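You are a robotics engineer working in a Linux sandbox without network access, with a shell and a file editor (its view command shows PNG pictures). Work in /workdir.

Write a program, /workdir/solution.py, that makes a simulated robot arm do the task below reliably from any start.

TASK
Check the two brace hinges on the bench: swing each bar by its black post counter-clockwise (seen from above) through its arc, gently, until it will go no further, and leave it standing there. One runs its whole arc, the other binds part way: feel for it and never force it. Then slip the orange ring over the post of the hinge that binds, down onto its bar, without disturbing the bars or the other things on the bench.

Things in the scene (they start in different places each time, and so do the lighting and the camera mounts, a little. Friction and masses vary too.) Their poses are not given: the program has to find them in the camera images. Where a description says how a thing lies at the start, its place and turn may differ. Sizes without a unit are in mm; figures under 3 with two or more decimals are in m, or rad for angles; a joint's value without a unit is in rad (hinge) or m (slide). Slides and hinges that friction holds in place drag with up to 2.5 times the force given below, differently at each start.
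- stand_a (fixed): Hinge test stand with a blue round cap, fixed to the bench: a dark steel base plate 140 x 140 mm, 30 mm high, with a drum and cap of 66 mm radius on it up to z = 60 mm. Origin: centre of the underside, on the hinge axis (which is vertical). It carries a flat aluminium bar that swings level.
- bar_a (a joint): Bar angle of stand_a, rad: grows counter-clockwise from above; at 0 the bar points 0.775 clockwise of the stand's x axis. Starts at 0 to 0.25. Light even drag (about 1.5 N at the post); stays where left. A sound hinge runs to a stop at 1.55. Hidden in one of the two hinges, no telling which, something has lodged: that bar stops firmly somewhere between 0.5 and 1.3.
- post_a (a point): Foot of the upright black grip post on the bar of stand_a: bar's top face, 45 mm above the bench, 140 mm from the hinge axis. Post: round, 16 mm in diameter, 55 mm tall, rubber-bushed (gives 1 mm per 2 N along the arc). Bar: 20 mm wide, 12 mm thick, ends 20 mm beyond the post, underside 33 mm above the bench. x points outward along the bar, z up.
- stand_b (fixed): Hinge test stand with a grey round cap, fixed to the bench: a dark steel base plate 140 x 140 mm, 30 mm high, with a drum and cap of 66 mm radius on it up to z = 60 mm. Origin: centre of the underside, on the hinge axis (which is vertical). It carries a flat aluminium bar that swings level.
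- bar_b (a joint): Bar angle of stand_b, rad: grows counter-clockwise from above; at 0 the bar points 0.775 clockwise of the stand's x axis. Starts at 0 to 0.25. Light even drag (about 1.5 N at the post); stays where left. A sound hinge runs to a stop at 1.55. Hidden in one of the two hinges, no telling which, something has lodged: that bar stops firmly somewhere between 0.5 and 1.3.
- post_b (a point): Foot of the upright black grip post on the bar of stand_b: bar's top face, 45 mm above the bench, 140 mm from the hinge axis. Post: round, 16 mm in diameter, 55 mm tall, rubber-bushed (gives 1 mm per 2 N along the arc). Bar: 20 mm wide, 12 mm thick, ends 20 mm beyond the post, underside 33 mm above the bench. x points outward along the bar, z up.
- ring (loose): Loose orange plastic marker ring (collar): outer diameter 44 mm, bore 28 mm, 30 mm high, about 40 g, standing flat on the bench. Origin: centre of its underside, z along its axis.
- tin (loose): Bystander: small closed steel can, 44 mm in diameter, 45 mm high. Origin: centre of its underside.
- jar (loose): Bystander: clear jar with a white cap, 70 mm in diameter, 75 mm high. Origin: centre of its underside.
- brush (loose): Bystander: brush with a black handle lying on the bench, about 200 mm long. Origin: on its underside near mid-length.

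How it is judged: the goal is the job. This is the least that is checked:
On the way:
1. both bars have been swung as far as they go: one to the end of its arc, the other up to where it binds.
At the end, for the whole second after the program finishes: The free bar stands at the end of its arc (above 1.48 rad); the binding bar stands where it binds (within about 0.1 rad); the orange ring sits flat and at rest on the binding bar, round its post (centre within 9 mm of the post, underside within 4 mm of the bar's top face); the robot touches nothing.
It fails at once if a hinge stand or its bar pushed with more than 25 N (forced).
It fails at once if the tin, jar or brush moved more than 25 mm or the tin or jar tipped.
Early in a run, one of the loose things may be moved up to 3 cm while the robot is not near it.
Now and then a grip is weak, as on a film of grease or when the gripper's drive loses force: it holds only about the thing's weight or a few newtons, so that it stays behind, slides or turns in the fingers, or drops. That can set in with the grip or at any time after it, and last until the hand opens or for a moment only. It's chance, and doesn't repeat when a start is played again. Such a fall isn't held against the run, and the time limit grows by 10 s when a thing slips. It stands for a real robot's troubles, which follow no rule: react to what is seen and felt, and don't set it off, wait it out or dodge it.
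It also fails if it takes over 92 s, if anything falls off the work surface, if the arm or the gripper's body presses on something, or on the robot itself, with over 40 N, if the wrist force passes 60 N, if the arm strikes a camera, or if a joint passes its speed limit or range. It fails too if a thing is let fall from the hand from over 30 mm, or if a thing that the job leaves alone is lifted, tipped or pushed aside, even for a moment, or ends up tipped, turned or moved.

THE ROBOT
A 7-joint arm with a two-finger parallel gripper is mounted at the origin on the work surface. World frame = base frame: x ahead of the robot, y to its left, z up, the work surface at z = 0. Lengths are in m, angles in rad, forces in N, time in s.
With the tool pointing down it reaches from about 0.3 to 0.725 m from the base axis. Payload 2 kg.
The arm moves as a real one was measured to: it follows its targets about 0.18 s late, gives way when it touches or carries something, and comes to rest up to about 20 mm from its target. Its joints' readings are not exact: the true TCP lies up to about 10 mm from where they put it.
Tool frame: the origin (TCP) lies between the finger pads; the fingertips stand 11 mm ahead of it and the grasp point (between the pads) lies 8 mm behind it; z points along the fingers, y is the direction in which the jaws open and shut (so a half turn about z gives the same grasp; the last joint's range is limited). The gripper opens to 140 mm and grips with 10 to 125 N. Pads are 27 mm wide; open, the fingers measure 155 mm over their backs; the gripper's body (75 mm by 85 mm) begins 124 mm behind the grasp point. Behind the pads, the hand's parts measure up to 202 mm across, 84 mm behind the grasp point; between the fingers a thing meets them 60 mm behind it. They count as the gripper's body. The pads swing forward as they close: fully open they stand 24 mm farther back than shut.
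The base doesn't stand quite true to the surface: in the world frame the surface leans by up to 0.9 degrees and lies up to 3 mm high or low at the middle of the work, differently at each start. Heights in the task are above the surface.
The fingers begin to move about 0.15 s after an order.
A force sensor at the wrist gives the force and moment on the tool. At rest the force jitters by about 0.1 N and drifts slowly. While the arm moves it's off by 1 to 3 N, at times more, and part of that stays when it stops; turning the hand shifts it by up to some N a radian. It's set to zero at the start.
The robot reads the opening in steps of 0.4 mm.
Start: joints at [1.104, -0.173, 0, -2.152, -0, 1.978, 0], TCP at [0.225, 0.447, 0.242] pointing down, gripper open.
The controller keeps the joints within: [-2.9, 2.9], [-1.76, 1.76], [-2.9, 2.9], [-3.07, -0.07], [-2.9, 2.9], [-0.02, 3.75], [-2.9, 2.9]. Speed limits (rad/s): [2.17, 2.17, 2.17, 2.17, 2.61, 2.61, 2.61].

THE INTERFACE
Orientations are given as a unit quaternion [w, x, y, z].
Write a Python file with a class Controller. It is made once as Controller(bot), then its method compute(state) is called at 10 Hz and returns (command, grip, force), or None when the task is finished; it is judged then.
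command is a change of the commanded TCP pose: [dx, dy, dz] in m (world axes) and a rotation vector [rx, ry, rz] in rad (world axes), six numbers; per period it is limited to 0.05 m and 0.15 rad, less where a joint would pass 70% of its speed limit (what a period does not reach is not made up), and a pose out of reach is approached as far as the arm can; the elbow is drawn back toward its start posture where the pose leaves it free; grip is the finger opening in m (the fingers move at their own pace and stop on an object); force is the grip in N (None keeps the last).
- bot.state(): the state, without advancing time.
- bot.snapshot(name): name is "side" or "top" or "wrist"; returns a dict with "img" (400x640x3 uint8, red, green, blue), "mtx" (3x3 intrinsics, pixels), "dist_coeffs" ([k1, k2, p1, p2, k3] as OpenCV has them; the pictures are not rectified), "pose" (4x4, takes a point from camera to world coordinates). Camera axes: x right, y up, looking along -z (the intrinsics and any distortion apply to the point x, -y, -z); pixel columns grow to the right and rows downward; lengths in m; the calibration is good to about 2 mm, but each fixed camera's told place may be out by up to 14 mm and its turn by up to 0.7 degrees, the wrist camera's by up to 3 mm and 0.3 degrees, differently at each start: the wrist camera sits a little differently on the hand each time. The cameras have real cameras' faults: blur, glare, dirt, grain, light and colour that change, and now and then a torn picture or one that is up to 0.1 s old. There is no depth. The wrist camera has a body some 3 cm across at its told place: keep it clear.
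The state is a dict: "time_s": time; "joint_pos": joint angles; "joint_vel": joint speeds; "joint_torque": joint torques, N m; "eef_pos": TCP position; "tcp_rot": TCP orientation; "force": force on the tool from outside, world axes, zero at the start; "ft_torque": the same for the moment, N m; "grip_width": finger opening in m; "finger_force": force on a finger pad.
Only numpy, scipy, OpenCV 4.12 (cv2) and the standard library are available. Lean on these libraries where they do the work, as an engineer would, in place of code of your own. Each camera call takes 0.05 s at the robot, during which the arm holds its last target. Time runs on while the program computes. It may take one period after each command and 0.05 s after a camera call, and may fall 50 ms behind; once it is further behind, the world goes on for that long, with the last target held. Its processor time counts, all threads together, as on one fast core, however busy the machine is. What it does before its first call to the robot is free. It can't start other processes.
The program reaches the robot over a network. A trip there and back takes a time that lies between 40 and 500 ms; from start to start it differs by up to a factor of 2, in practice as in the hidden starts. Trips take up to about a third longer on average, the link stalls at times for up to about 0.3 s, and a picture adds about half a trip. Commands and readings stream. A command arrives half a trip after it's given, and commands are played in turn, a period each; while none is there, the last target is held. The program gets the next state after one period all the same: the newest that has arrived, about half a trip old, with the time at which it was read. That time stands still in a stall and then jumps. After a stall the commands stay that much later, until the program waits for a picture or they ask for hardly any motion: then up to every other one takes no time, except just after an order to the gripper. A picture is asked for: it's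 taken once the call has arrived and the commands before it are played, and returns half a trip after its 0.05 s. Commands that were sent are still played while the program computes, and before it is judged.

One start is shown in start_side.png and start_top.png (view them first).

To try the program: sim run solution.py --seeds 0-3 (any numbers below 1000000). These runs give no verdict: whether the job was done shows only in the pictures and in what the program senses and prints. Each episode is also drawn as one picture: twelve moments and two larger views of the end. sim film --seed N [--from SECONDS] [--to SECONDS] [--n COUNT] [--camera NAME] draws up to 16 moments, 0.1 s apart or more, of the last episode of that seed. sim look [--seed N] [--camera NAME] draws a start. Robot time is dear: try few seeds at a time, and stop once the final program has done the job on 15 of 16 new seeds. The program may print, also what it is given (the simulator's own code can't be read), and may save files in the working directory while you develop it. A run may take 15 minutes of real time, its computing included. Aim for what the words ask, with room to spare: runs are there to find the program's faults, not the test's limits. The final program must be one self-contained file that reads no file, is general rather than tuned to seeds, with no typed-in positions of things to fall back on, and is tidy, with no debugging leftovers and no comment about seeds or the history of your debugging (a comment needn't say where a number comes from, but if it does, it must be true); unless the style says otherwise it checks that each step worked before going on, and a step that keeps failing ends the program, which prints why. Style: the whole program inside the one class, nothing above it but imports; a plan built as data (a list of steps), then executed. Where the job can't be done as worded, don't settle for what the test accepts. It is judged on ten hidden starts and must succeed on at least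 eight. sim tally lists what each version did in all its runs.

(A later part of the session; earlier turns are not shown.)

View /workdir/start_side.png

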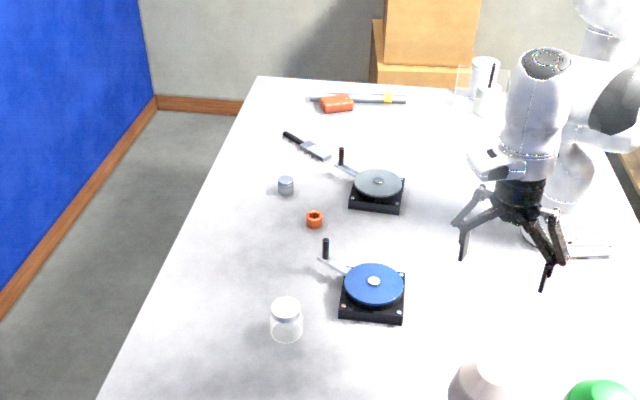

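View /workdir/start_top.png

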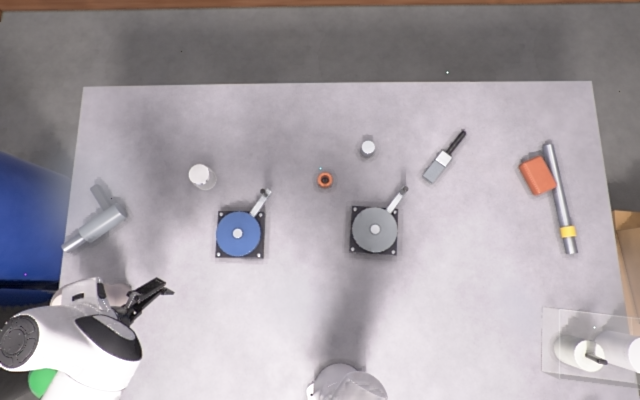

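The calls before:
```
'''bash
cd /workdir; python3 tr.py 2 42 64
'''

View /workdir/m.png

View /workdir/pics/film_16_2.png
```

```text
42.04 [604.3  -0.9 112.0] 1.04 err [-3.2  3.2 10.9] trim [-10.4   1.6   1.9  -2.9  23.6] F [-0.3 -0.2 -0.1] w 67.8 0
42.15 [604.3  -0.9  99.3] 1.04 err [-5.6  3.3 23.2] trim [-10.4   1.6   1.9  -2.9  23.6] F [-0.1 -0.5 -0.3] w 67.8 0
42.25 [604.3  -0.9  85.5] 1.04 err [-6.4  3.4 35.3] trim [-10.4   1.6   1.9  -2.9  23.6] F [ 0.8 -0.8  0.5] w 67.8 0
42.35 [604.3  -0.9  72.8] 1.04 err [-7.3  3.6 43.3] trim [-10.4   1.6   1.9  -2.9  23.6] F [ 0.6 -1.0  0.9] w 67.8 0
42.44 [604.3  -0.9  63.5] 1.04 err [-8.9  3.9 45.3] trim [-10.4   1.6   1.9  -2.9  23.6] F [-0.6 -0.4  0.9] w 67.8 0
42.53 [604.3  -0.9  59.9] 1.04 err [-10.3   4.3  38.6] trim [-10.4   1.6   1.9  -2.9  23.6] F [ 0.1  0.2  0.8] w 67.8 0
42.64 [604.3  -0.9  59.9] 1.04 err [-11.5   4.9  24.2] trim [-10.4   1.6   1.9  -2.9  23.6] F [-0.0 -1.8 -1.0] w 67.8 0
42.74 [604.3  -0.9  59.9] 1.04 err [-12.3   5.2  11.6] trim [-10.4   1.6   1.9  -2.9  23.6] F [-1.1  0.6 -0.6] w 67.8 0
42.85 [604.3  -0.9  59.9] 1.04 err [-12.7   5.0   2.4] trim [-10.4   1.6   1.9  -2.9  23.6] F [-0.1 -0.2 -0.8] w 67.8 0
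42.94 [604.3  -0.9  59.9] 1.04 err [-12.8   4.5  -0.9] trim [-7.8  0.7  2.1 -4.9 17.6] F [ 0.5 -0.6 -0.7] w 67.8 0
43.04 [604.3  -0.9  59.9] 1.04 err [-12.6   4.0  -1.2] trim [-5.3 -0.1  2.3 -6.9 11.6] F [-0.1 -0.3  0.4] w 67.8 0
43.14 [604.3  -0.9  59.9] 1.04 err [-12.3   3.8  -1.1] trim [-2.8 -0.9  2.5 -8.7  5.9] F [-0.0 -0.3 -0.0] w 67.8 0
43.23 [604.3  -0.9  59.9] 1.04 err [-10.9   3.7  -0.9] trim [ -0.6  -1.6   2.7 -10.4   0.6] F [ 0.4 -0.0 -0.0] w 67.8 0
43.35 [604.3  -0.9  59.9] 1.04 err [-8.6  3.2 -0.4] trim [  1.1  -2.3   2.8 -11.9  -3.6] F [ 0.1 -0.3 -0.1] w 67.8 0
43.44 [604.3  -0.9  59.9] 1.04 err [-6.8  2.6 -0.0] trim [  2.4  -2.8   2.8 -13.3  -7.0] F [ 0.2  1.0 -0.4] w 67.8 0
43.55 [604.3  -0.9  59.9] 1.04 err [-4.8  1.8  0.4] trim [  3.4  -3.1   2.7 -14.4  -9.5] F [-0.1 -0.3  0.5] w 67.8 0
43.65 [604.3  -0.9  59.9] 1.04 err [-3.2  1.0  0.7] trim [  4.0  -3.4   2.6 -15.3 -11.4] F [-0.3  0.0 -0.3] w 67.8 0
43.75 [604.3  -0.9  59.9] 1.04 err [-2.0  0.4  1.0] trim [  4.4  -3.4   2.4 -16.0 -12.6] F [ 0.0 -0.1  0.2] w 67.8 0
43.80 [604.3  -0.9  59.9] 1.04 err [-1.4  0.2  1.1] trim [  4.7  -3.5   2.1 -16.6 -13.7] F [ 0.2  0.3 -0.1] w 67.8 0
43.80 [604.3  -0.9  59.9] 1.04 err [-1.4  0.2  1.1] trim [  5.0  -3.5   1.9 -17.2 -14.7] F [ 0.2  0.3 -0.1] w 67.8 0
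44.05 [604.3  -0.9  55.9] 1.04 err [ 0.2 -0.3  5.5] trim [  5.0  -3.5   1.9 -17.5 -15.0] F [-0.1 -0.3 -0.1] w 67.8 0
44.15 [604.3  -0.9  51.9] 1.04 err [ 0.4 -0.3  9.5] trim [  4.9  -3.4   1.9 -17.7 -15.3] F [-0.3 -0.3  0.2] w 67.8 0
44.25 [604.3  -0.9  47.9] 1.04 err [ 0.7 -0.4 13.6] trim [  4.7  -3.3   1.9 -17.8 -15.4] F [-0.3  0.0 -0.1] w 67.8 0
44.34 [604.3  -0.9  43.9] 1.04 err [ 1.1 -0.5 17.7] trim [  4.5  -3.2   1.9 -17.9 -15.3] F [-0.1 -0.2 -0.0] w 67.8 0
44.44 [604.3  -0.9  39.9] 1.04 err [ 1.7 -0.5 21.0] trim [  4.2  -3.1   1.9 -17.9 -15.0] F [-0.3 -0.3  0.5] w 67.8 0
44.55 [604.3  -0.9  35.9] 1.04 err [ 2.5 -0.4 22.3] trim [  3.7  -3.0   1.9 -17.9 -14.5] F [-0.5 -0.1  0.2] w 67.8 0
44.64 [604.3  -0.9  31.9] 1.04 err [ 2.9 -0.4 22.7] trim [  3.1  -3.0   1.9 -17.8 -14.0] F [-0.3 -0.5 -0.3] w 67.8 0
44.74 [604.3  -0.9  27.9] 1.04 err [ 3.0 -0.3 22.0] trim [  2.5  -2.9   1.9 -17.7 -13.5] F [-0.2  0.5  0.3] w 67.8 0
44.85 [604.3  -0.9  23.9] 1.04 err [ 2.8 -0.2 20.9] trim [  1.9  -2.9   1.9 -17.7 -13.2] F [-0.4 -0.0  0.2] w 67.8 0
44.95 [604.3  -0.9  19.9] 1.04 err [ 2.5 -0.2 20.5] trim [  1.4  -2.8   1.9 -17.5 -12.9] F [-0.5 -0.7  0.1] w 67.8 0
45.05 [604.3  -0.9  15.9] 1.04 err [ 2.0 -0.2 20.5] trim [  1.0  -2.8   1.9 -17.4 -12.7] F [-0.1 -0.1  0.1] w 67.8 0
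45.15 [604.3  -0.9  13.9] 1.04 err [ 1.5 -0.2 18.6] trim [  0.7  -2.8   1.9 -17.2 -12.6] F [-0.5 -0.1  0.3] w 67.8 0
45.24 [604.3  -0.9  13.9] 1.04 err [ 1.0 -0.2 15.0] trim [  0.5  -2.7   1.9 -17.1 -12.5] F [-1.1 -0.8  0.3] w 67.8 0
45.34 [604.3  -0.9  13.9] 1.04 err [ 0.4 -0.2 11.2] trim [  0.4  -2.7   1.9 -16.8 -12.5] F [-0.6 -0.0  0.5] w 67.8 0
45.44 [604.3  -0.9  13.9] 1.04 err [-0.1 -0.2  7.3] trim [  0.4  -2.6   1.9 -16.6 -12.4] F [-0.2  0.1  0.0] w 67.8 0
45.49 [604.3  -0.9  13.9] 1.04 err [-0.3 -0.2  5.5] trim [  0.5  -2.6   1.9 -16.4 -12.5] F [-0.5 -0.2 -0.7] w 67.8 0
45.64 [604.3  -0.9  13.9] 1.04 err [-0.9 -0.3  2.1] trim [  0.5  -2.6   1.9 -16.4 -12.5] F [-0.2 -0.6 -0.1] w 67.8 0
45.73 [604.3  -0.9  13.9] 1.04 err [-0.9 -0.4  1.7] trim [  0.5  -2.6   1.9 -16.4 -12.5] F [-0.0 -0.6 -0.3] w 67.8 0
45.85 [604.3  -0.9  13.9] 1.04 err [-0.8 -0.4  1.7] trim [  0.5  -2.6   1.9 -16.4 -12.5] F [ 0.0 -0.4  0.2] w 67.8 0
45.94 [604.3  -0.9  13.9] 1.04 err [-0.8 -0.5  1.7] trim [  0.5  -2.6   1.9 -16.4 -12.5] F [ 0.1 -0.1  0.1] w 67.8 0
46.04 [604.3  -0.9  13.9] 1.04 err [-0.8 -0.6  1.7] trim [  0.5  -2.6   1.9 -16.4 -12.5] F [-1.1 -0.2 -0.2] w 51.7 0
46.14 [604.3  -0.9  13.9] 1.04 err [-0.0 -0.5  2.4] trim [  0.5  -2.6   1.9 -16.4 -12.5] F [ 0.1 -0.3  0.0] w 42.3 30
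46.24 [604.3  -0.9  13.9] 1.04 err [-0.3 -0.6  2.1] trim [  0.5  -2.6   1.9 -16.4 -12.5] F [-0.0 -0.3 -0.2] w 42.3 30
46.34 [604.3  -0.9  17.0] 1.04 err [-0.3 -0.6 -1.0] trim [  0.5  -2.6   1.9 -16.4 -12.5] F [-0.0 -0.0 -0.2] w 42.3 30
46.45 [604.3  -0.9  23.9] 1.04 err [-0.3 -0.6 -7.9] trim [  0.5  -2.6   1.9 -16.4 -12.5] F [-0.1  0.1  0.5] w 42.3 30
46.55 [604.3  -0.9  30.8] 1.04 err [ -0.3  -0.6 -14.8] trim [  0.5  -2.6   1.9 -16.4 -12.5] F [-0.1 -0.0  0.5] w 42.3 30
46.64 [604.3  -0.9  33.9] 1.04 err [ -0.3  -0.6 -17.9] trim [  0.5  -2.6   1.9 -16.4 -12.5] F [ 0.0  0.1  0.1] w 42.3 30
46.75 [604.3  -0.9  37.5] 1.04 err [ -0.3  -0.6 -21.6] trim [  0.5  -2.6   1.9 -16.4 -12.5] F [ 0.0 -0.1  0.3] w 42.3 30
46.84 [604.3  -0.9  47.3] 1.04 err [ -0.0  -0.7 -30.7] trim [  0.5  -2.6   1.9 -16.4 -12.5] F [-0.3 -0.0 -0.8] w 42.3 30
46.94 [604.3  -0.9  61.4] 1.04 err [  1.4  -0.9 -42.1] trim [  0.5  -2.6   1.9 -16.4 -12.5] F [ 0.8 -0.9 -1.1] w 42.3 30
47.05 [604.3  -0.9  78.1] 1.04 err [  3.9  -1.1 -54.0] trim [  0.5  -2.6   1.9 -16.4 -12.5] F [ 0.7 -0.2  0.2] w 42.3 30
47.14 [604.3  -0.9  95.7] 1.04 err [  6.0  -1.1 -67.3] trim [  0.5  -2.6   1.9 -16.4 -12.5] F [ 0.0  0.2 -2.0] w 42.3 30
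47.24 [604.3  -0.9 112.4] 1.04 err [  6.5  -1.2 -78.2] trim [  0.5  -2.6   1.9 -16.4 -12.5] F [-0.6 -0.2 -1.6] w 42.3 30
47.35 [604.3  -0.9 126.5] 1.04 err [  6.0  -1.4 -81.9] trim [  0.5  -2.6   1.9 -16.4 -12.5] F [-0.4 -1.1 -2.9] w 42.3 30
47.45 [604.3  -0.9 136.2] 1.04 err [  6.1  -1.7 -77.1] trim [  0.5  -2.6   1.9 -16.4 -12.5] F [ 0.0 -0.1 -0.5] w 42.3 30
47.54 [604.3  -0.9 139.9] 1.04 err [  6.5  -2.0 -64.2] trim [  0.5  -2.6   1.9 -16.4 -12.5] F [-0.7 -0.3 -0.6] w 42.3 30
47.65 [604.3  -0.9 139.9] 1.04 err [  6.9  -2.3 -43.4] trim [  0.5  -2.6   1.9 -16.4 -12.5] F [-0.3  0.2  0.6] w 42.3 30
47.75 [604.3  -0.9 139.9] 1.04 err [  6.8  -2.5 -25.9] trim [  0.5  -2.6   1.9 -16.4 -12.5] F [-1.3 -1.3  0.1] w 42.3 30
47.84 [604.3  -0.9 139.9] 1.04 err [  6.5  -2.7 -13.3] trim [  0.5  -2.6   1.9 -16.4 -12.5] F [-0.1 -0.6  1.3] w 42.3 30
47.93 [604.3  -0.9 139.9] 1.04 err [ 6.3 -2.7 -5.3] trim [  0.5  -2.6   1.9 -16.4 -12.5] F [-0.4  0.8  0.5] w 42.3 30
48.05 [ 604.2    3.3  139.6] 1.02 err [ 6.1 -7.0 -1.9] trim [  0.5  -2.6   1.9 -16.4 -12.5] F [ 0.0  0.0  0.3] w 42.3 30
48.29 [ 604.0   14.8  138.7] 0.96 err [  5.9 -18.7  -1.2] trim [  0.5  -2.6   1.9 -16.4 -12.5] F [ 0.3  0.0 -0.4] w 42.3 30
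48.38 [ 603.6   32.0  137.4] 0.88 err [  6.2 -35.7   0.0] trim [  0.5  -2.6   1.9 -16.4 -12.5] F [-0.0 -0.5 -0.2] w 42.3 30
48.48 [ 603.1   53.3  135.9] 0.78 err [  6.7 -55.2   1.6] trim [  0.5  -2.6   1.9 -16.4 -12.5] F [ 0.1 -0.9 -0.5] w 42.3 30
48.59 [ 602.6   77.0  134.1] 0.67 err [  7.2 -71.3   3.4] trim [  0.5  -2.6   1.9 -16.4 -12.5] F [ 1.0 -1.7 -1.5] w 42.3 30
48.68 [ 602.0  101.6  132.3] 0.55 err [  7.5 -82.6   5.1] trim [  0.5  -2.6   1.9 -16.4 -12.5] F [-0.6  0.7 -1.7] w 42.3 30
48.75 [ 601.5  125.3  130.5] 0.44 err [  7.3 -93.0   6.6] trim [  0.5  -2.6   1.9 -16.4 -12.5] F [ 0.8 -0.6 -1.3] w 42.3 30
48.88 [ 601.0  146.6  128.9] 0.33 err [  4.6 -81.6   6.3] trim [  0.5  -2.6   1.9 -16.4 -12.5] F [ 0.2 -0.6 -2.0] w 42.3 30
48.98 [ 600.6  163.8  127.7] 0.25 err [  1.1 -72.3   5.4] trim [  0.5  -2.6   1.9 -16.4 -12.5] F [-2.7  0.5 -1.1] w 42.3 30
49.09 [ 600.4  175.3  126.8] 0.20 err [ -1.9 -56.3   4.2] trim [  0.5  -2.6   1.9 -16.4 -12.5] F [-1.7  0.6  1.2] w 42.3 30
49.19 [ 600.3  179.5  126.5] 0.18 err [ -3.3 -37.9   3.0] trim [  0.5  -2.6   1.9 -16.4 -12.5] F [-1.3  1.0  0.5] w 42.3 30
49.28 [ 600.3  179.5  126.5] 0.18 err [ -3.7 -20.8   1.7] trim [  0.5  -2.6   1.9 -16.4 -12.5] F [-0.7  0.9 -0.2] w 42.3 30
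49.39 [ 600.3  179.5  126.5] 0.18 err [-3.5 -6.3  0.2] trim [  0.5  -2.6   1.9 -16.4 -12.5] F [-0.9  0.5 -0.1] w 42.3 30
49.48 [ 600.3  179.5  126.5] 0.18 err [-2.9  0.0 -0.9] trim [  0.5  -2.6   1.9 -16.4 -12.5] F [-1.0  0.1 -1.5] w 42.3 30
49.58 [ 600.3  179.5  126.5] 0.18 err [-1.9  1.2 -1.7] trim [  0.5  -2.6   1.9 -16.4 -12.5] F [-0.0 -0.6 -0.2] w 42.3 30
49.69 [ 598.8  180.5  126.6] 0.18 err [ 0.5 -0.7 -1.8] trim [  0.5  -2.6   1.9 -16.4 -12.5] F [-0.5 -0.1 -0.5] w 42.3 30
49.92 [ 595.0  183.1  126.7] 0.18 err [ 5.1 -4.4 -1.6] trim [  0.5  -2.6   1.9 -16.4 -12.5] F [-0.8 -0.6 -0.3] w 42.3 30
50.02 [ 589.3  186.9  127.0] 0.18 err [10.7 -8.1 -1.9] trim [  0.5  -2.6   1.9 -16.4 -12.5] F [-0.7 -0.8 -0.3] w 42.3 30
50.12 [ 582.7  191.4  127.3] 0.18 err [ 17.4 -12.5  -2.2] trim [  0.5  -2.6   1.9 -16.4 -12.5] F [-0.6 -0.8 -0.6] w 42.3 30
50.23 [ 575.7  196.1  127.7] 0.18 err [ 24.0 -15.9  -2.6] trim [  0.5  -2.6   1.9 -16.4 -12.5] F [-0.2 -1.5 -0.1] w 42.3 30
50.32 [ 569.0  200.5  128.0] 0.18 err [ 29.6 -17.1  -3.0] trim [  0.5  -2.6   1.9 -16.4 -12.5] F [-0.5 -1.1  0.4] w 42.3 30
50.42 [ 563.4  204.3  128.2] 0.18 err [ 32.1 -15.5  -4.3] trim [  0.5  -2.6   1.9 -16.4 -12.5] F [-0.6 -0.9 -0.1] w 42.3 30
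50.52 [ 559.5  206.9  128.4] 0.18 err [ 29.7 -11.7  -5.9] trim [  0.5  -2.6   1.9 -16.4 -12.5] F [-0.4 -0.0 -0.8] w 42.3 30
50.62 [ 558.0  207.9  128.5] 0.18 err [24.8 -7.5 -6.5] trim [  0.5  -2.6   1.9 -16.4 -12.5] F [-1.3 -0.9 -0.4] w 42.3 30
50.72 [ 558.0  207.9  128.5] 0.18 err [18.0 -3.1 -6.0] trim [  0.5  -2.6   1.9 -16.4 -12.5] F [-0.1 -0.5 -0.8] w 42.3 30
50.83 [ 558.0  207.9  128.5] 0.18 err [12.2 -0.1 -4.7] trim [  0.5  -2.6   1.9 -16.4 -12.5] F [-0.8 -0.5 -0.8] w 42.3 30
50.92 [ 558.0  207.9  128.5] 0.18 err [ 9.0  0.8 -3.6] trim [  0.5  -2.6   1.9 -16.4 -12.5] F [-0.4 -0.7 -0.3] w 42.3 30
51.02 [ 558.0  207.9  128.5] 0.18 err [ 7.7  0.5 -3.0] trim [ -1.0  -2.7   2.5 -15.1 -11.2] F [-0.9 -1.0 -0.4] w 42.3 30
51.11 [ 558.0  207.9  128.5] 0.18 err [ 7.2  0.3 -2.9] trim [ -2.5  -2.8   3.1 -13.8  -9.9] F [-0.7 -0.6 -0.4] w 42.3 30
51.23 [ 558.0  207.9  128.5] 0.18 err [ 6.9  0.2 -3.1] trim [ -3.9  -2.8   3.7 -12.5  -8.8] F [-0.8 -0.3 -0.5] w 42.3 30
51.33 [ 558.0  207.9  128.5] 0.18 err [ 6.4  0.0 -3.4] trim [ -5.1  -2.8   4.4 -11.2  -7.7] F [-0.8 -0.3 -0.4] w 42.3 30
51.42 [ 558.0  207.9  128.5] 0.18 err [ 5.8 -0.2 -3.3] trim [-6.3 -2.8  5.0 -9.8 -6.7] F [-0.5 -1.0 -0.3] w 42.3 30
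51.52 [ 558.0  207.9  128.5] 0.18 err [ 4.9 -0.5 -2.8] trim [-7.3 -2.7  5.6 -8.4 -5.7] F [-0.9 -0.2 -0.7] w 42.3 30
51.62 [ 558.0  207.9  128.5] 0.18 err [ 4.0 -0.9 -2.1] trim [-8.1 -2.5  6.0 -7.0 -4.6] F [-0.8 -0.7  0.1] w 42.3 30
51.73 [ 558.0  207.9  128.5] 0.18 err [ 3.1 -1.3 -1.2] trim [-8.7 -2.2  6.2 -5.6 -3.4] F [-0.8 -0.7  0.0] w 42.3 30
51.81 [ 558.0  207.9  128.5] 0.18 err [ 2.4 -1.5 -0.5] trim [-9.2 -1.9  6.3 -4.2 -2.2] F [-0.5 -0.1 -0.7] w 42.3 30
51.92 [ 558.0  207.9  128.5] 0.18 err [ 1.7 -1.8  0.2] trim [-9.5 -1.6  6.3 -2.9 -0.9] F [-0.7 -0.3 -0.4] w 42.3 30
52.02 [ 558.0  207.9  128.5] 0.18 err [ 1.2 -2.0  0.5] trim [-9.8 -1.2  6.2 -1.5  0.4] F [-0.5 -0.6 -0.1] w 42.3 30
52.12 [ 558.0  207.9  128.5] 0.18 err [ 0.9 -2.1  0.7] trim [-10.0  -0.8   6.1  -0.1   1.7] F [-0.3 -0.5 -0.2] w 42.3 30
52.23 [ 558.0  207.9  128.5] 0.18 err [ 0.7 -2.2  0.6] trim [-10.1  -0.3   6.0   1.3   3.0] F [-0.7 -0.5 -0.5] w 42.3 30
52.33 [ 558.0  207.9  128.5] 0.18 err [ 0.5 -2.1  0.5] trim [-10.2   0.1   5.9   2.7   4.2] F [-1.0 -0.6 -0.5] w 42.3 30
52.42 [ 558.0  207.9  128.5] 0.18 err [ 0.3 -1.7  0.5] trim [-10.2   0.4   5.8   3.9   5.4] F [-0.7 -0.6 -0.8] w 42.3 30
52.52 [ 558.0  207.9  128.5] 0.18 err [ 0.1 -1.3  0.5] trim [-10.3   0.7   5.7   4.9   6.4] F [-0.3 -0.4 -0.4] w 42.3 30
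52.62 [ 558.0  207.9  128.5] 0.18 err [-0.0 -0.8  0.5] trim [-10.3   0.8   5.6   5.8   7.4] F [-0.6 -0.8 -0.7] w 42.3 30
52.73 [ 558.0  207.9  128.5] 0.18 err [-0.2 -0.4  0.5] trim [-10.2   0.9   5.5   6.4   8.4] F [-0.8 -0.8 -0.4] w 42.3 30
52.83 [ 558.0  207.9  125.5] 0.18 err [-0.3 -0.1  3.4] trim [-10.2   0.9   5.5   6.8   9.2] F [-0.7 -0.8 -0.2] w 42.3 30
52.92 [ 558.0  207.9  122.5] 0.18 err [-0.4  0.2  6.4] trim [-10.1   0.9   5.5   7.2  10.0] F [-0.5 -0.6 -0.6] w 42.3 30
53.02 [ 558.0  207.9  119.5] 0.18 err [-0.5  0.4  9.4] trim [-10.0   0.8   5.5   7.4  10.8] F [-0.2 -0.7 -0.4] w 42.3 30
53.12 [ 558.0  207.9  116.5] 0.18 err [-1.2  0.2 11.8] trim [-9.7  0.8  5.5  7.5 11.3] F [ 0.1 -0.8 -0.0] w 42.3 30
53.22 [ 558.0  207.9  113.5] 0.18 err [-2.6 -0.4 13.4] trim [-9.2  0.8  5.5  7.8 11.4] F [-0.8 -0.4  0.1] w 42.3 30
53.33 [ 558.0  207.9  110.5] 0.18 err [-4.6 -1.4 14.4] trim [-8.3  1.1  5.5  8.3 10.8] F [-1.1 -0.9  0.4] w 42.3 30
53.42 [ 558.0  207.9  107.5] 0.18 err [-6.3 -2.2 15.7] trim [-7.0  1.6  5.5  8.9  9.7] F [-0.3 -0.0 -0.1] w 42.3 30
53.52 [ 558.0  207.9  104.5] 0.18 err [-7.7 -2.8 16.7] trim [-5.5  2.1  5.5  9.7  8.0] F [-0.8 -0.7 -0.7] w 42.3 30
53.62 [ 558.0  207.9  101.5] 0.18 err [-8.2 -3.0 17.1] trim [-3.8  2.7  5.5 10.6  5.9] F [-1.6  0.2 -0.2] w 42.3 30
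53.72 [ 558.0  207.9  120.8] 0.18 err [-7.9 -2.8 -2.8] trim [-3.8  2.7  5.5 10.6  5.9] F [-1.9 -1.0  4.7] w 42.3 30
53.83 [ 558.0  207.9  127.5] 0.18 err [-6.8 -2.4 -9.5] trim [-3.8  2.7  5.5 10.6  5.9] F [-2.0 -0.7  4.7] w 42.3 30
53.92 [ 558.0  207.9  135.5] 0.18 err [ -6.0  -2.2 -17.5] trim [-3.8  2.7  5.5 10.6  5.9] F [-2.0 -1.0  3.5] w 42.3 30
54.02 [ 558.0  207.9  142.2] 0.18 err [ -4.7  -1.8 -23.0] trim [-3.8  2.7  5.5 10.6  5.9] F [-0.9 -1.0 -0.6] w 42.3 30
54.12 [ 558.0  207.9  145.0] 0.18 err [ -1.5  -0.6 -22.6] trim [-3.8  2.7  5.5 10.6  5.9] F [-0.9 -1.1 -0.9] w 42.3 30
54.22 [ 558.0  207.9  145.0] 0.18 err [  1.6   0.5 -17.9] trim [-3.8  2.7  5.5 10.6  5.9] F [-0.7 -0.8 -1.5] w 42.3 30
54.33 [ 558.0  207.9  145.0] 0.18 err [  3.2   1.1 -10.7] trim [-3.8  2.7  5.5 10.6  5.9] F [-0.6 -1.5 -0.9] w 42.3 30
54.42 [ 558.0  207.9  145.0] 0.18 err [ 3.7  1.3 -4.9] trim [-3.8  2.7  5.5 10.6  5.9] F [-0.2 -0.7 -0.1] w 42.3 30
54.52 [ 558.0  207.9  145.0] 0.18 err [ 3.8  1.3 -1.9] trim [-3.8  2.7  5.5 10.6  5.9] F [-1.3 -0.5 -0.3] w 42.3 30
54.61 [ 561.2  205.8  143.7] 0.18 err [ 0.5  3.5  0.2] trim [-3.8  2.7  5.5 10.6  5.9] F [-0.5 -0.9 -0.2] w 42.3 30
54.85 [ 569.0  200.5  140.4] 0.18 err [-7.5  8.6  3.5] trim [-3.8  2.7  5.5 10.6  5.9] F [-0.6 -0.6 -0.4] w 42.3 30
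54.94 [ 579.3  193.6  136.1] 0.18 err [-17.6  15.3   7.7] trim [-3.8  2.7  5.5 10.6  5.9] F [-0.8 -0.8 -0.5] w 42.3 30
55.05 [ 589.5  186.7  131.9] 0.18 err [-27.2  20.6  12.0] trim [-3.8  2.7  5.5 10.6  5.9] F [-1.0 -0.0 -0.8] w 42.3 30
55.16 [ 597.3  181.4  128.6] 0.18 err [-32.5  21.4  15.0] trim [-3.8  2.7  5.5 10.6  5.9] F [-3.0 -1.0 -0.3] w 42.3 30
55.26 [ 600.5  179.3  127.3] 0.18 err [-29.8  17.2  15.0] trim [-3.8  2.7  5.5 10.6  5.9] F [-1.8 -0.8 -0.2] w 42.3 30
55.36 [ 600.5  179.3  127.3] 0.18 err [-21.5  10.0  11.9] trim [-3.8  2.7  5.5 10.6  5.9] F [-0.0 -1.6 -0.5] w 42.3 30
55.45 [ 600.5  179.3  127.3] 0.18 err [-13.7   3.7   8.0] trim [-3.8  2.7  5.5 10.6  5.9] F [ 0.4 -0.5 -1.4] w 42.3 30
55.56 [ 600.5  179.3  127.3] 0.18 err [-7.0 -1.0  3.5] trim [-3.8  2.7  5.5 10.6  5.9] F [-0.3 -1.4 -1.1] w 42.3 30
55.66 [ 600.5  179.3  127.3] 0.18 err [-4.0 -2.0  1.0] trim [-3.8  2.7  5.5 10.6  5.9] F [-0.8 -0.9 -1.4] w 42.3 30
55.75 [ 600.5  179.3  127.3] 0.18 err [-2.9 -1.6  0.3] trim [-3.8  2.7  5.5 10.6  5.9] F [-0.6 -0.9 -0.4] w 42.3 30
55.84 [ 599.0  180.3  127.3] 0.18 err [-0.9 -2.4  0.6] trim [-3.8  2.7  5.5 10.6  5.9] F [-0.5 -0.2  0.2] w 42.3 30
56.23 [ 595.1  182.9  127.4] 0.18 err [ 3.8 -4.9  1.3] trim [-3.8  2.7  5.5 10.6  5.9] F [-0.8 -0.2 -0.5] w 42.3 30
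56.32 [ 589.3  186.7  127.5] 0.18 err [ 9.6 -8.7  1.2] trim [-3.8  2.7  5.5 10.6  5.9] F [-1.0 -1.0 -0.4] w 42.3 30
56.42 [ 582.6  191.3  127.7] 0.18 err [ 16.2 -12.7   1.0] trim [-3.8  2.7  5.5 10.6  5.9] F [-0.8 -0.5 -0.5] w 42.3 30
56.52 [ 575.4  196.1  127.8] 0.18 err [ 22.7 -15.3   0.8] trim [-3.8  2.7  5.5 10.6  5.9] F [-0.3 -0.9 -0.4] w 42.3 30
56.62 [ 568.6  200.6  128.0] 0.18 err [ 28.1 -16.1   0.5] trim [-3.8  2.7  5.5 10.6  5.9] F [-1.4 -0.5 -0.1] w 42.3 30
56.73 [ 562.9  204.5  128.1] 0.18 err [ 29.9 -14.1  -0.8] trim [-3.8  2.7  5.5 10.6  5.9] F [-1.2 -0.9 -0.1] w 42.3 30
56.83 [ 559.0  207.1  128.2] 0.18 err [ 27.7 -11.3  -2.1] trim [-3.8  2.7  5.5 10.6  5.9] F [ 0.3 -0.1 -0.7] w 42.3 30
56.92 [ 557.5  208.1  128.3] 0.18 err [22.7 -7.6 -2.4] trim [-3.8  2.7  5.5 10.6  5.9] F [ 0.1 -0.1 -1.6] w 42.3 30
57.02 [ 557.5  208.1  128.3] 0.18 err [15.2 -2.8 -1.8] trim [-3.8  2.7  5.5 10.6  5.9] F [-0.5 -0.2 -0.2] w 42.3 30
57.12 [ 557.5  208.1  128.3] 0.18 err [ 9.5  0.3 -0.8] trim [-3.8  2.7  5.5 10.6  5.9] F [-0.9 -0.7 -0.4] w 42.3 30
57.23 [ 557.5  208.1  128.3] 0.18 err [ 5.9  1.5  0.2] trim [-3.8  2.7  5.5 10.6  5.9] F [-1.1 -0.3 -0.7] w 42.3 30
57.32 [ 557.5  208.1  128.3] 0.18 err [ 4.5  1.3  0.8] trim [-4.7  2.5  5.3 10.5  5.0] F [-0.4 -1.1 -0.2] w 42.3 30
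57.42 [ 557.5  208.1  128.3] 0.18 err [ 3.8  1.1  0.9] trim [-5.5  2.2  5.2 10.4  4.1] F [-0.8 -0.9 -0.4] w 42.3 30
57.51 [ 557.5  208.1  128.3] 0.18 err [ 3.6  1.0  0.7] trim [-6.2  2.1  5.0 10.4  3.2] F [-0.6 -0.5  0.2] w 42.3 30
57.62 [ 557.5  208.1  128.3] 0.18 err [ 3.0  0.8  0.2] trim [-6.8  1.9  5.0 10.4  2.0] F [-0.5 -0.3 -0.3] w 42.3 30
57.73 [ 557.5  208.1  128.3] 0.18 err [ 2.0  0.4 -0.3] trim [-7.2  1.8  5.0 10.5  0.7] F [-0.9 -0.1 -0.3] w 42.3 30
57.79 [ 557.5  208.1  128.3] 0.18 err [ 1.3  0.1 -0.4] trim [-7.5  1.8  5.1 10.6 -0.7] F [-0.7 -0.7 -0.2] w 42.3 30
57.92 [ 557.5  208.1  128.3] 0.18 err [-0.1 -0.4 -0.4] trim [-7.4  1.9  5.2 10.8 -2.3] F [-0.8 -1.0 -0.1] w 42.3 30
58.02 [ 557.5  208.1  128.3] 0.18 err [-1.0 -0.7 -0.2] trim [-7.2  2.0  5.2 11.0 -4.0] F [-0.9 -0.8 -0.4] w 42.3 30
58.12 [ 557.5  208.1  128.3] 0.18 err [-1.6 -1.0  0.1] trim [-6.9  2.2  5.2 11.2 -5.6] F [-0.9 -0.4 -0.4] w 42.3 30
58.23 [ 557.5  208.1  128.3] 0.18 err [-2.0 -1.1  0.4] trim [-6.5  2.4  5.2 11.4 -7.1] F [-0.9 -0.9 -0.4] w 42.3 30
58.32 [ 557.5  208.1  128.3] 0.18 err [-2.1 -1.1  0.5] trim [-6.1  2.7  5.1 11.5 -8.4] F [-0.9 -0.6 -0.4] w 42.3 30
58.42 [ 557.5  208.1  128.3] 0.18 err [-1.9 -1.1  0.5] trim [-5.7  2.9  4.9 11.6 -9.6] F [-0.7 -0.6 -0.1] w 42.3 30
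58.52 [ 557.5  208.1  128.3] 0.18 err [-1.7 -0.9  0.5] trim [ -5.4   3.0   4.9  11.6 -10.5] F [-0.8 -0.6 -0.4] w 42.3 30
58.61 [ 557.5  208.1  128.3] 0.18 err [-1.4 -0.6  0.4] trim [ -5.1   3.2   4.8  11.5 -11.3] F [-0.7 -0.4 -0.1] w 42.3 30
58.73 [ 557.5  208.1  128.3] 0.18 err [-1.1 -0.2  0.3] trim [ -4.9   3.2   4.7  11.3 -11.8] F [-0.9 -0.7 -0.4] w 42.3 30
58.82 [ 557.5  208.1  128.3] 0.18 err [-0.9  0.1  0.2] trim [ -4.7   3.2   4.7  11.1 -12.2] F [-0.9 -0.5 -0.3] w 42.3 30
58.92 [ 557.5  208.1  128.3] 0.18 err [-0.7  0.4  0.2] trim [ -4.6   3.1   4.6  10.8 -12.5] F [-0.9 -0.3 -0.7] w 42.3 30
59.02 [ 557.5  208.1  125.3] 0.18 err [-0.5  0.6  3.2] trim [ -4.5   3.0   4.6  10.5 -12.7] F [-0.8 -0.5 -0.4] w 42.3 30
59.12 [ 557.5  208.1  122.3] 0.18 err [-0.4  0.7  6.3] trim [ -4.4   2.9   4.6  10.2 -12.8] F [-0.8 -0.5 -0.5] w 42.3 30
59.22 [ 557.5  208.1  119.3] 0.18 err [-0.3  0.8  9.3] trim [ -4.3   2.7   4.6   9.8 -12.8] F [-0.9 -0.9 -0.5] w 42.3 30
59.33 [ 557.5  208.1  116.3] 0.18 err [-0.2  0.9 11.9] trim [ -4.3   2.5   4.6   9.4 -12.7] F [-0.7 -0.8  0.1] w 42.3 30
59.42 [ 557.5  208.1  113.3] 0.18 err [-0.4  0.8 13.8] trim [ -4.2   2.4   4.6   9.0 -12.5] F [-1.1 -0.8 -0.6] w 42.3 30
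59.52 [ 557.5  208.1  110.3] 0.18 err [-1.0  0.6 14.7] trim [ -4.0   2.3   4.6   8.5 -12.1] F [-0.6 -0.7 -0.4] w 42.3 30
59.62 [ 557.5  208.1  107.3] 0.18 err [-1.9  0.2 15.2] trim [ -3.6   2.2   4.6   8.0 -11.7] F [-0.9 -0.9 -0.3] w 42.3 30
59.72 [ 557.5  208.1  104.3] 0.18 err [-2.7 -0.1 16.2] trim [ -3.1   2.2   4.6   7.5 -11.3] F [-1.3 -0.8 -0.4] w 42.3 30
59.82 [ 557.5  208.1  101.3] 0.18 err [-3.5 -0.4 17.1] trim [ -2.4   2.3   4.6   6.9 -10.8] F [-0.7 -0.9 -0.6] w 42.3 30
59.92 [ 557.5  208.1   98.3] 0.18 err [-3.6 -0.4 18.0] trim [ -1.7   2.4   4.6   6.3 -10.2] F [-0.6 -0.9 -0.0] w 42.3 30
60.02 [ 557.5  208.1   95.3] 0.18 err [-3.6 -0.4 18.3] trim [-0.9  2.4  4.6  5.7 -9.5] F [-0.6 -0.3 -0.7] w 42.3 30
60.12 [ 557.5  208.1   92.3] 0.18 err [-3.5 -0.3 18.3] trim [-0.3  2.5  4.6  5.1 -9.0] F [-1.4 -0.3  0.1] w 42.3 30
60.22 [ 557.5  208.1   89.3] 0.18 err [-3.2 -0.2 18.3] trim [ 0.4  2.5  4.6  4.6 -8.7] F [-0.8 -1.0  0.5] w 42.3 30
60.32 [ 557.5  208.1   86.3] 0.18 err [-2.8 -0.0 17.9] trim [ 1.0  2.5  4.6  4.1 -8.5] F [-1.2 -1.0 -0.6] w 42.3 30
60.41 [ 557.5  208.1   83.3] 0.18 err [-2.5  0.1 17.9] trim [ 1.5  2.5  4.6  3.7 -8.4] F [-0.3 -0.4  0.0] w 42.3 30
60.52 [ 557.5  208.1   80.3] 0.18 err [-2.0  0.3 17.2] trim [ 1.9  2.5  4.6  3.2 -8.4] F [-1.2 -0.5 -0.4] w 42.3 30
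60.61 [ 557.5  208.1   77.3] 0.18 err [-1.7  0.5 17.7] trim [ 2.2  2.4  4.6  2.8 -8.5] F [ 0.0 -0.5 -0.4] w 42.3 30
60.73 [ 557.5  208.1   74.3] 0.18 err [-1.2  0.7 17.2] trim [ 2.4  2.2  4.6  2.4 -8.6] F [-0.6 -0.5 -0.3] w 42.3 30
60.82 [ 557.5  208.1   71.3] 0.18 err [-0.8  0.8 17.5] trim [ 2.6  2.1  4.6  2.0 -8.8] F [-0.4 -1.1  0.2] w 42.3 30
60.92 [ 557.5  208.1   68.3] 0.18 err [-0.2  1.0 17.3] trim [ 2.6  1.9  4.6  1.6 -9.0] F [-0.9 -0.6  0.1] w 42.3 30
61.02 [ 557.5  208.1   65.3] 0.18 err [  0.2   1.2  17.6] trim [ 2.6  1.6  4.6  1.2 -9.2] F [-0.9 -0.8 -0.5] w 42.3 30
61.12 [ 557.5  208.1   62.3] 0.18 err [  0.7   1.2  17.7] trim [ 2.5  1.4  4.6  0.8 -9.4] F [-0.5 -1.2 -0.2] w 42.3 30
61.23 [ 557.5  208.1   59.3] 0.18 err [  1.2   1.3  17.5] trim [ 2.2  1.1  4.6  0.3 -9.6] F [-0.9 -0.1 -0.1] w 42.3 30
61.32 [ 557.5  208.1   56.3] 0.18 err [  1.5   1.3  17.8] trim [ 1.9  0.9  4.6 -0.1 -9.8] F [-0.6 -0.1 -0.9] w 42.3 30
61.42 [ 557.5  208.1   53.3] 0.18 err [  1.6   1.2  17.7] trim [  1.6   0.6   4.6  -0.5 -10.0] F [-1.4 -0.3 -0.3] w 42.3 30
61.52 [ 557.5  208.1   53.3] 0.18 err [  1.5   1.0  14.4] trim [  1.3   0.4   4.6  -0.9 -10.2] F [-0.6 -1.0 -0.2] w 42.3 30
61.62 [ 557.5  208.1   53.3] 0.18 err [  1.3   0.9  11.6] trim [  1.0   0.3   4.6  -1.4 -10.4] F [-0.8 -0.6 -0.6] w 42.3 30
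61.72 [ 557.5  208.1   62.8] 0.18 err [ 1.1  0.8  0.0] trim [  1.0   0.3   4.6  -1.4 -10.4] F [-1.7 -0.6  5.6] w 42.3 30
61.83 [ 557.5  208.1   62.8] 0.18 err [ 1.8  0.9  0.1] trim [  1.0   0.3   4.6  -1.4 -10.4] F [-1.7 -0.9  3.6] w 42.3 30
61.91 [ 557.5  208.1   62.8] 0.18 err [ 1.8  0.9  0.1] trim [  1.0   0.3   4.6  -1.4 -10.4] F [-1.7 -1.0  3.6] w 42.3 30
62.02 [ 557.5  208.1   62.8] 0.18 err [ 1.8  1.0  0.3] trim [  1.0   0.3   4.6  -1.4 -10.4] F [-1.0 -0.9  1.3] w 42.3 30
62.34 [ 557.5  208.1   62.8] 0.18 err [ 1.8  1.0  0.3] trim [  1.0   0.3   4.6  -1.4 -10.4] F [-0.8 -0.3  0.6] w 42.3 30
62.44 [ 557.5  208.1   62.8] 0.18 err [ 1.8  1.0  0.3] trim [  1.0   0.3   4.6  -1.4 -10.4] F [-0.9 -0.7  0.6] w 42.3 30
62.54 [ 557.5  208.1   62.8] 0.18 err [ 1.8  1.0  0.3] trim [  1.0   0.3   4.6  -1.4 -10.4] F [-0.8 -0.5  0.5] w 58.4 0
62.63 [ 557.5  208.1   62.8] 0.18 err [ 1.8  0.9  0.3] trim [  1.0   0.3   4.6  -1.4 -10.4] F [-0.8 -0.3  0.1] w 67.8 0
62.74 [ 557.5  208.1   62.8] 0.18 err [ 1.9  0.9  0.3] trim [  1.0   0.3   4.6  -1.4 -10.4] F [-0.8 -0.5  0.1] w 67.8 0
62.84 [ 557.5  208.1   66.0] 0.18 err [ 1.9  0.9 -2.8] trim [  1.0   0.3   4.6  -1.4 -10.4] F [-0.7 -0.5  0.1] w 67.8 0
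62.94 [ 557.5  208.1   73.4] 0.18 err [  1.9   0.9 -10.2] trim [  1.0   0.3   4.6  -1.4 -10.4] F [-0.7 -0.4  0.2] w 67.8 0
63.04 [ 557.5  208.1   82.3] 0.18 err [  1.9   0.9 -19.1] trim [  1.0   0.3   4.6  -1.4 -10.4] F [-0.6 -0.4  0.2] w 67.8 0
63.08 [ 557.5  208.1   89.7] 0.18 err [  1.9   0.9 -26.6] trim [  1.0   0.3   4.6  -1.4 -10.4] F [-0.8 -0.6 -0.1] w 67.8 0
63.24 [ 557.5  208.1   92.8] 0.18 err [  3.0   1.3 -26.9] trim [  1.0   0.3   4.6  -1.4 -10.4] F [-1.4 -1.0 -0.4] w 67.8 0
63.33 [ 557.5  208.1   96.3] 0.18 err [  5.1   2.1 -25.2] trim [  1.0   0.3   4.6  -1.4 -10.4] F [-0.7 -0.3 -0.9] w 67.8 0
63.44 [ 557.5  208.1  104.8] 0.18 err [  6.7   2.6 -25.4] trim [  1.0   0.3   4.6  -1.4 -10.4] F [-0.6 -1.6  0.6] w 67.8 0
63.54 [ 557.5  208.1  116.0] 0.18 err [  7.1   2.7 -29.1] trim [  1.0   0.3   4.6  -1.4 -10.4] F [ 0.8 -0.4  0.2] w 67.8 0
63.63 [ 557.5  208.1  127.1] 0.18 err [  6.9   2.6 -35.1] trim [  1.0   0.3   4.6  -1.4 -10.4] F [-0.6 -0.5  0.1] w 67.8 0
63.73 [ 557.5  208.1  135.6] 0.18 err [  6.3   2.4 -38.4] trim [  1.0   0.3   4.6  -1.4 -10.4] F [-0.7 -0.8 -0.7] w 67.8 0
63.83 [ 557.5  208.1  139.1] 0.18 err [  6.2   2.3 -34.5] trim [  1.0   0.3   4.6  -1.4 -10.4] F [-1.3 -0.2 -0.8] w 67.8 0
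63.93 [ 559.9  206.7  141.9] 0.18 err [  4.1   3.7 -27.2] trim [  1.0   0.3   4.6  -1.4 -10.4] F [ 0.1 -0.4 -0.7] w 67.8 0
```

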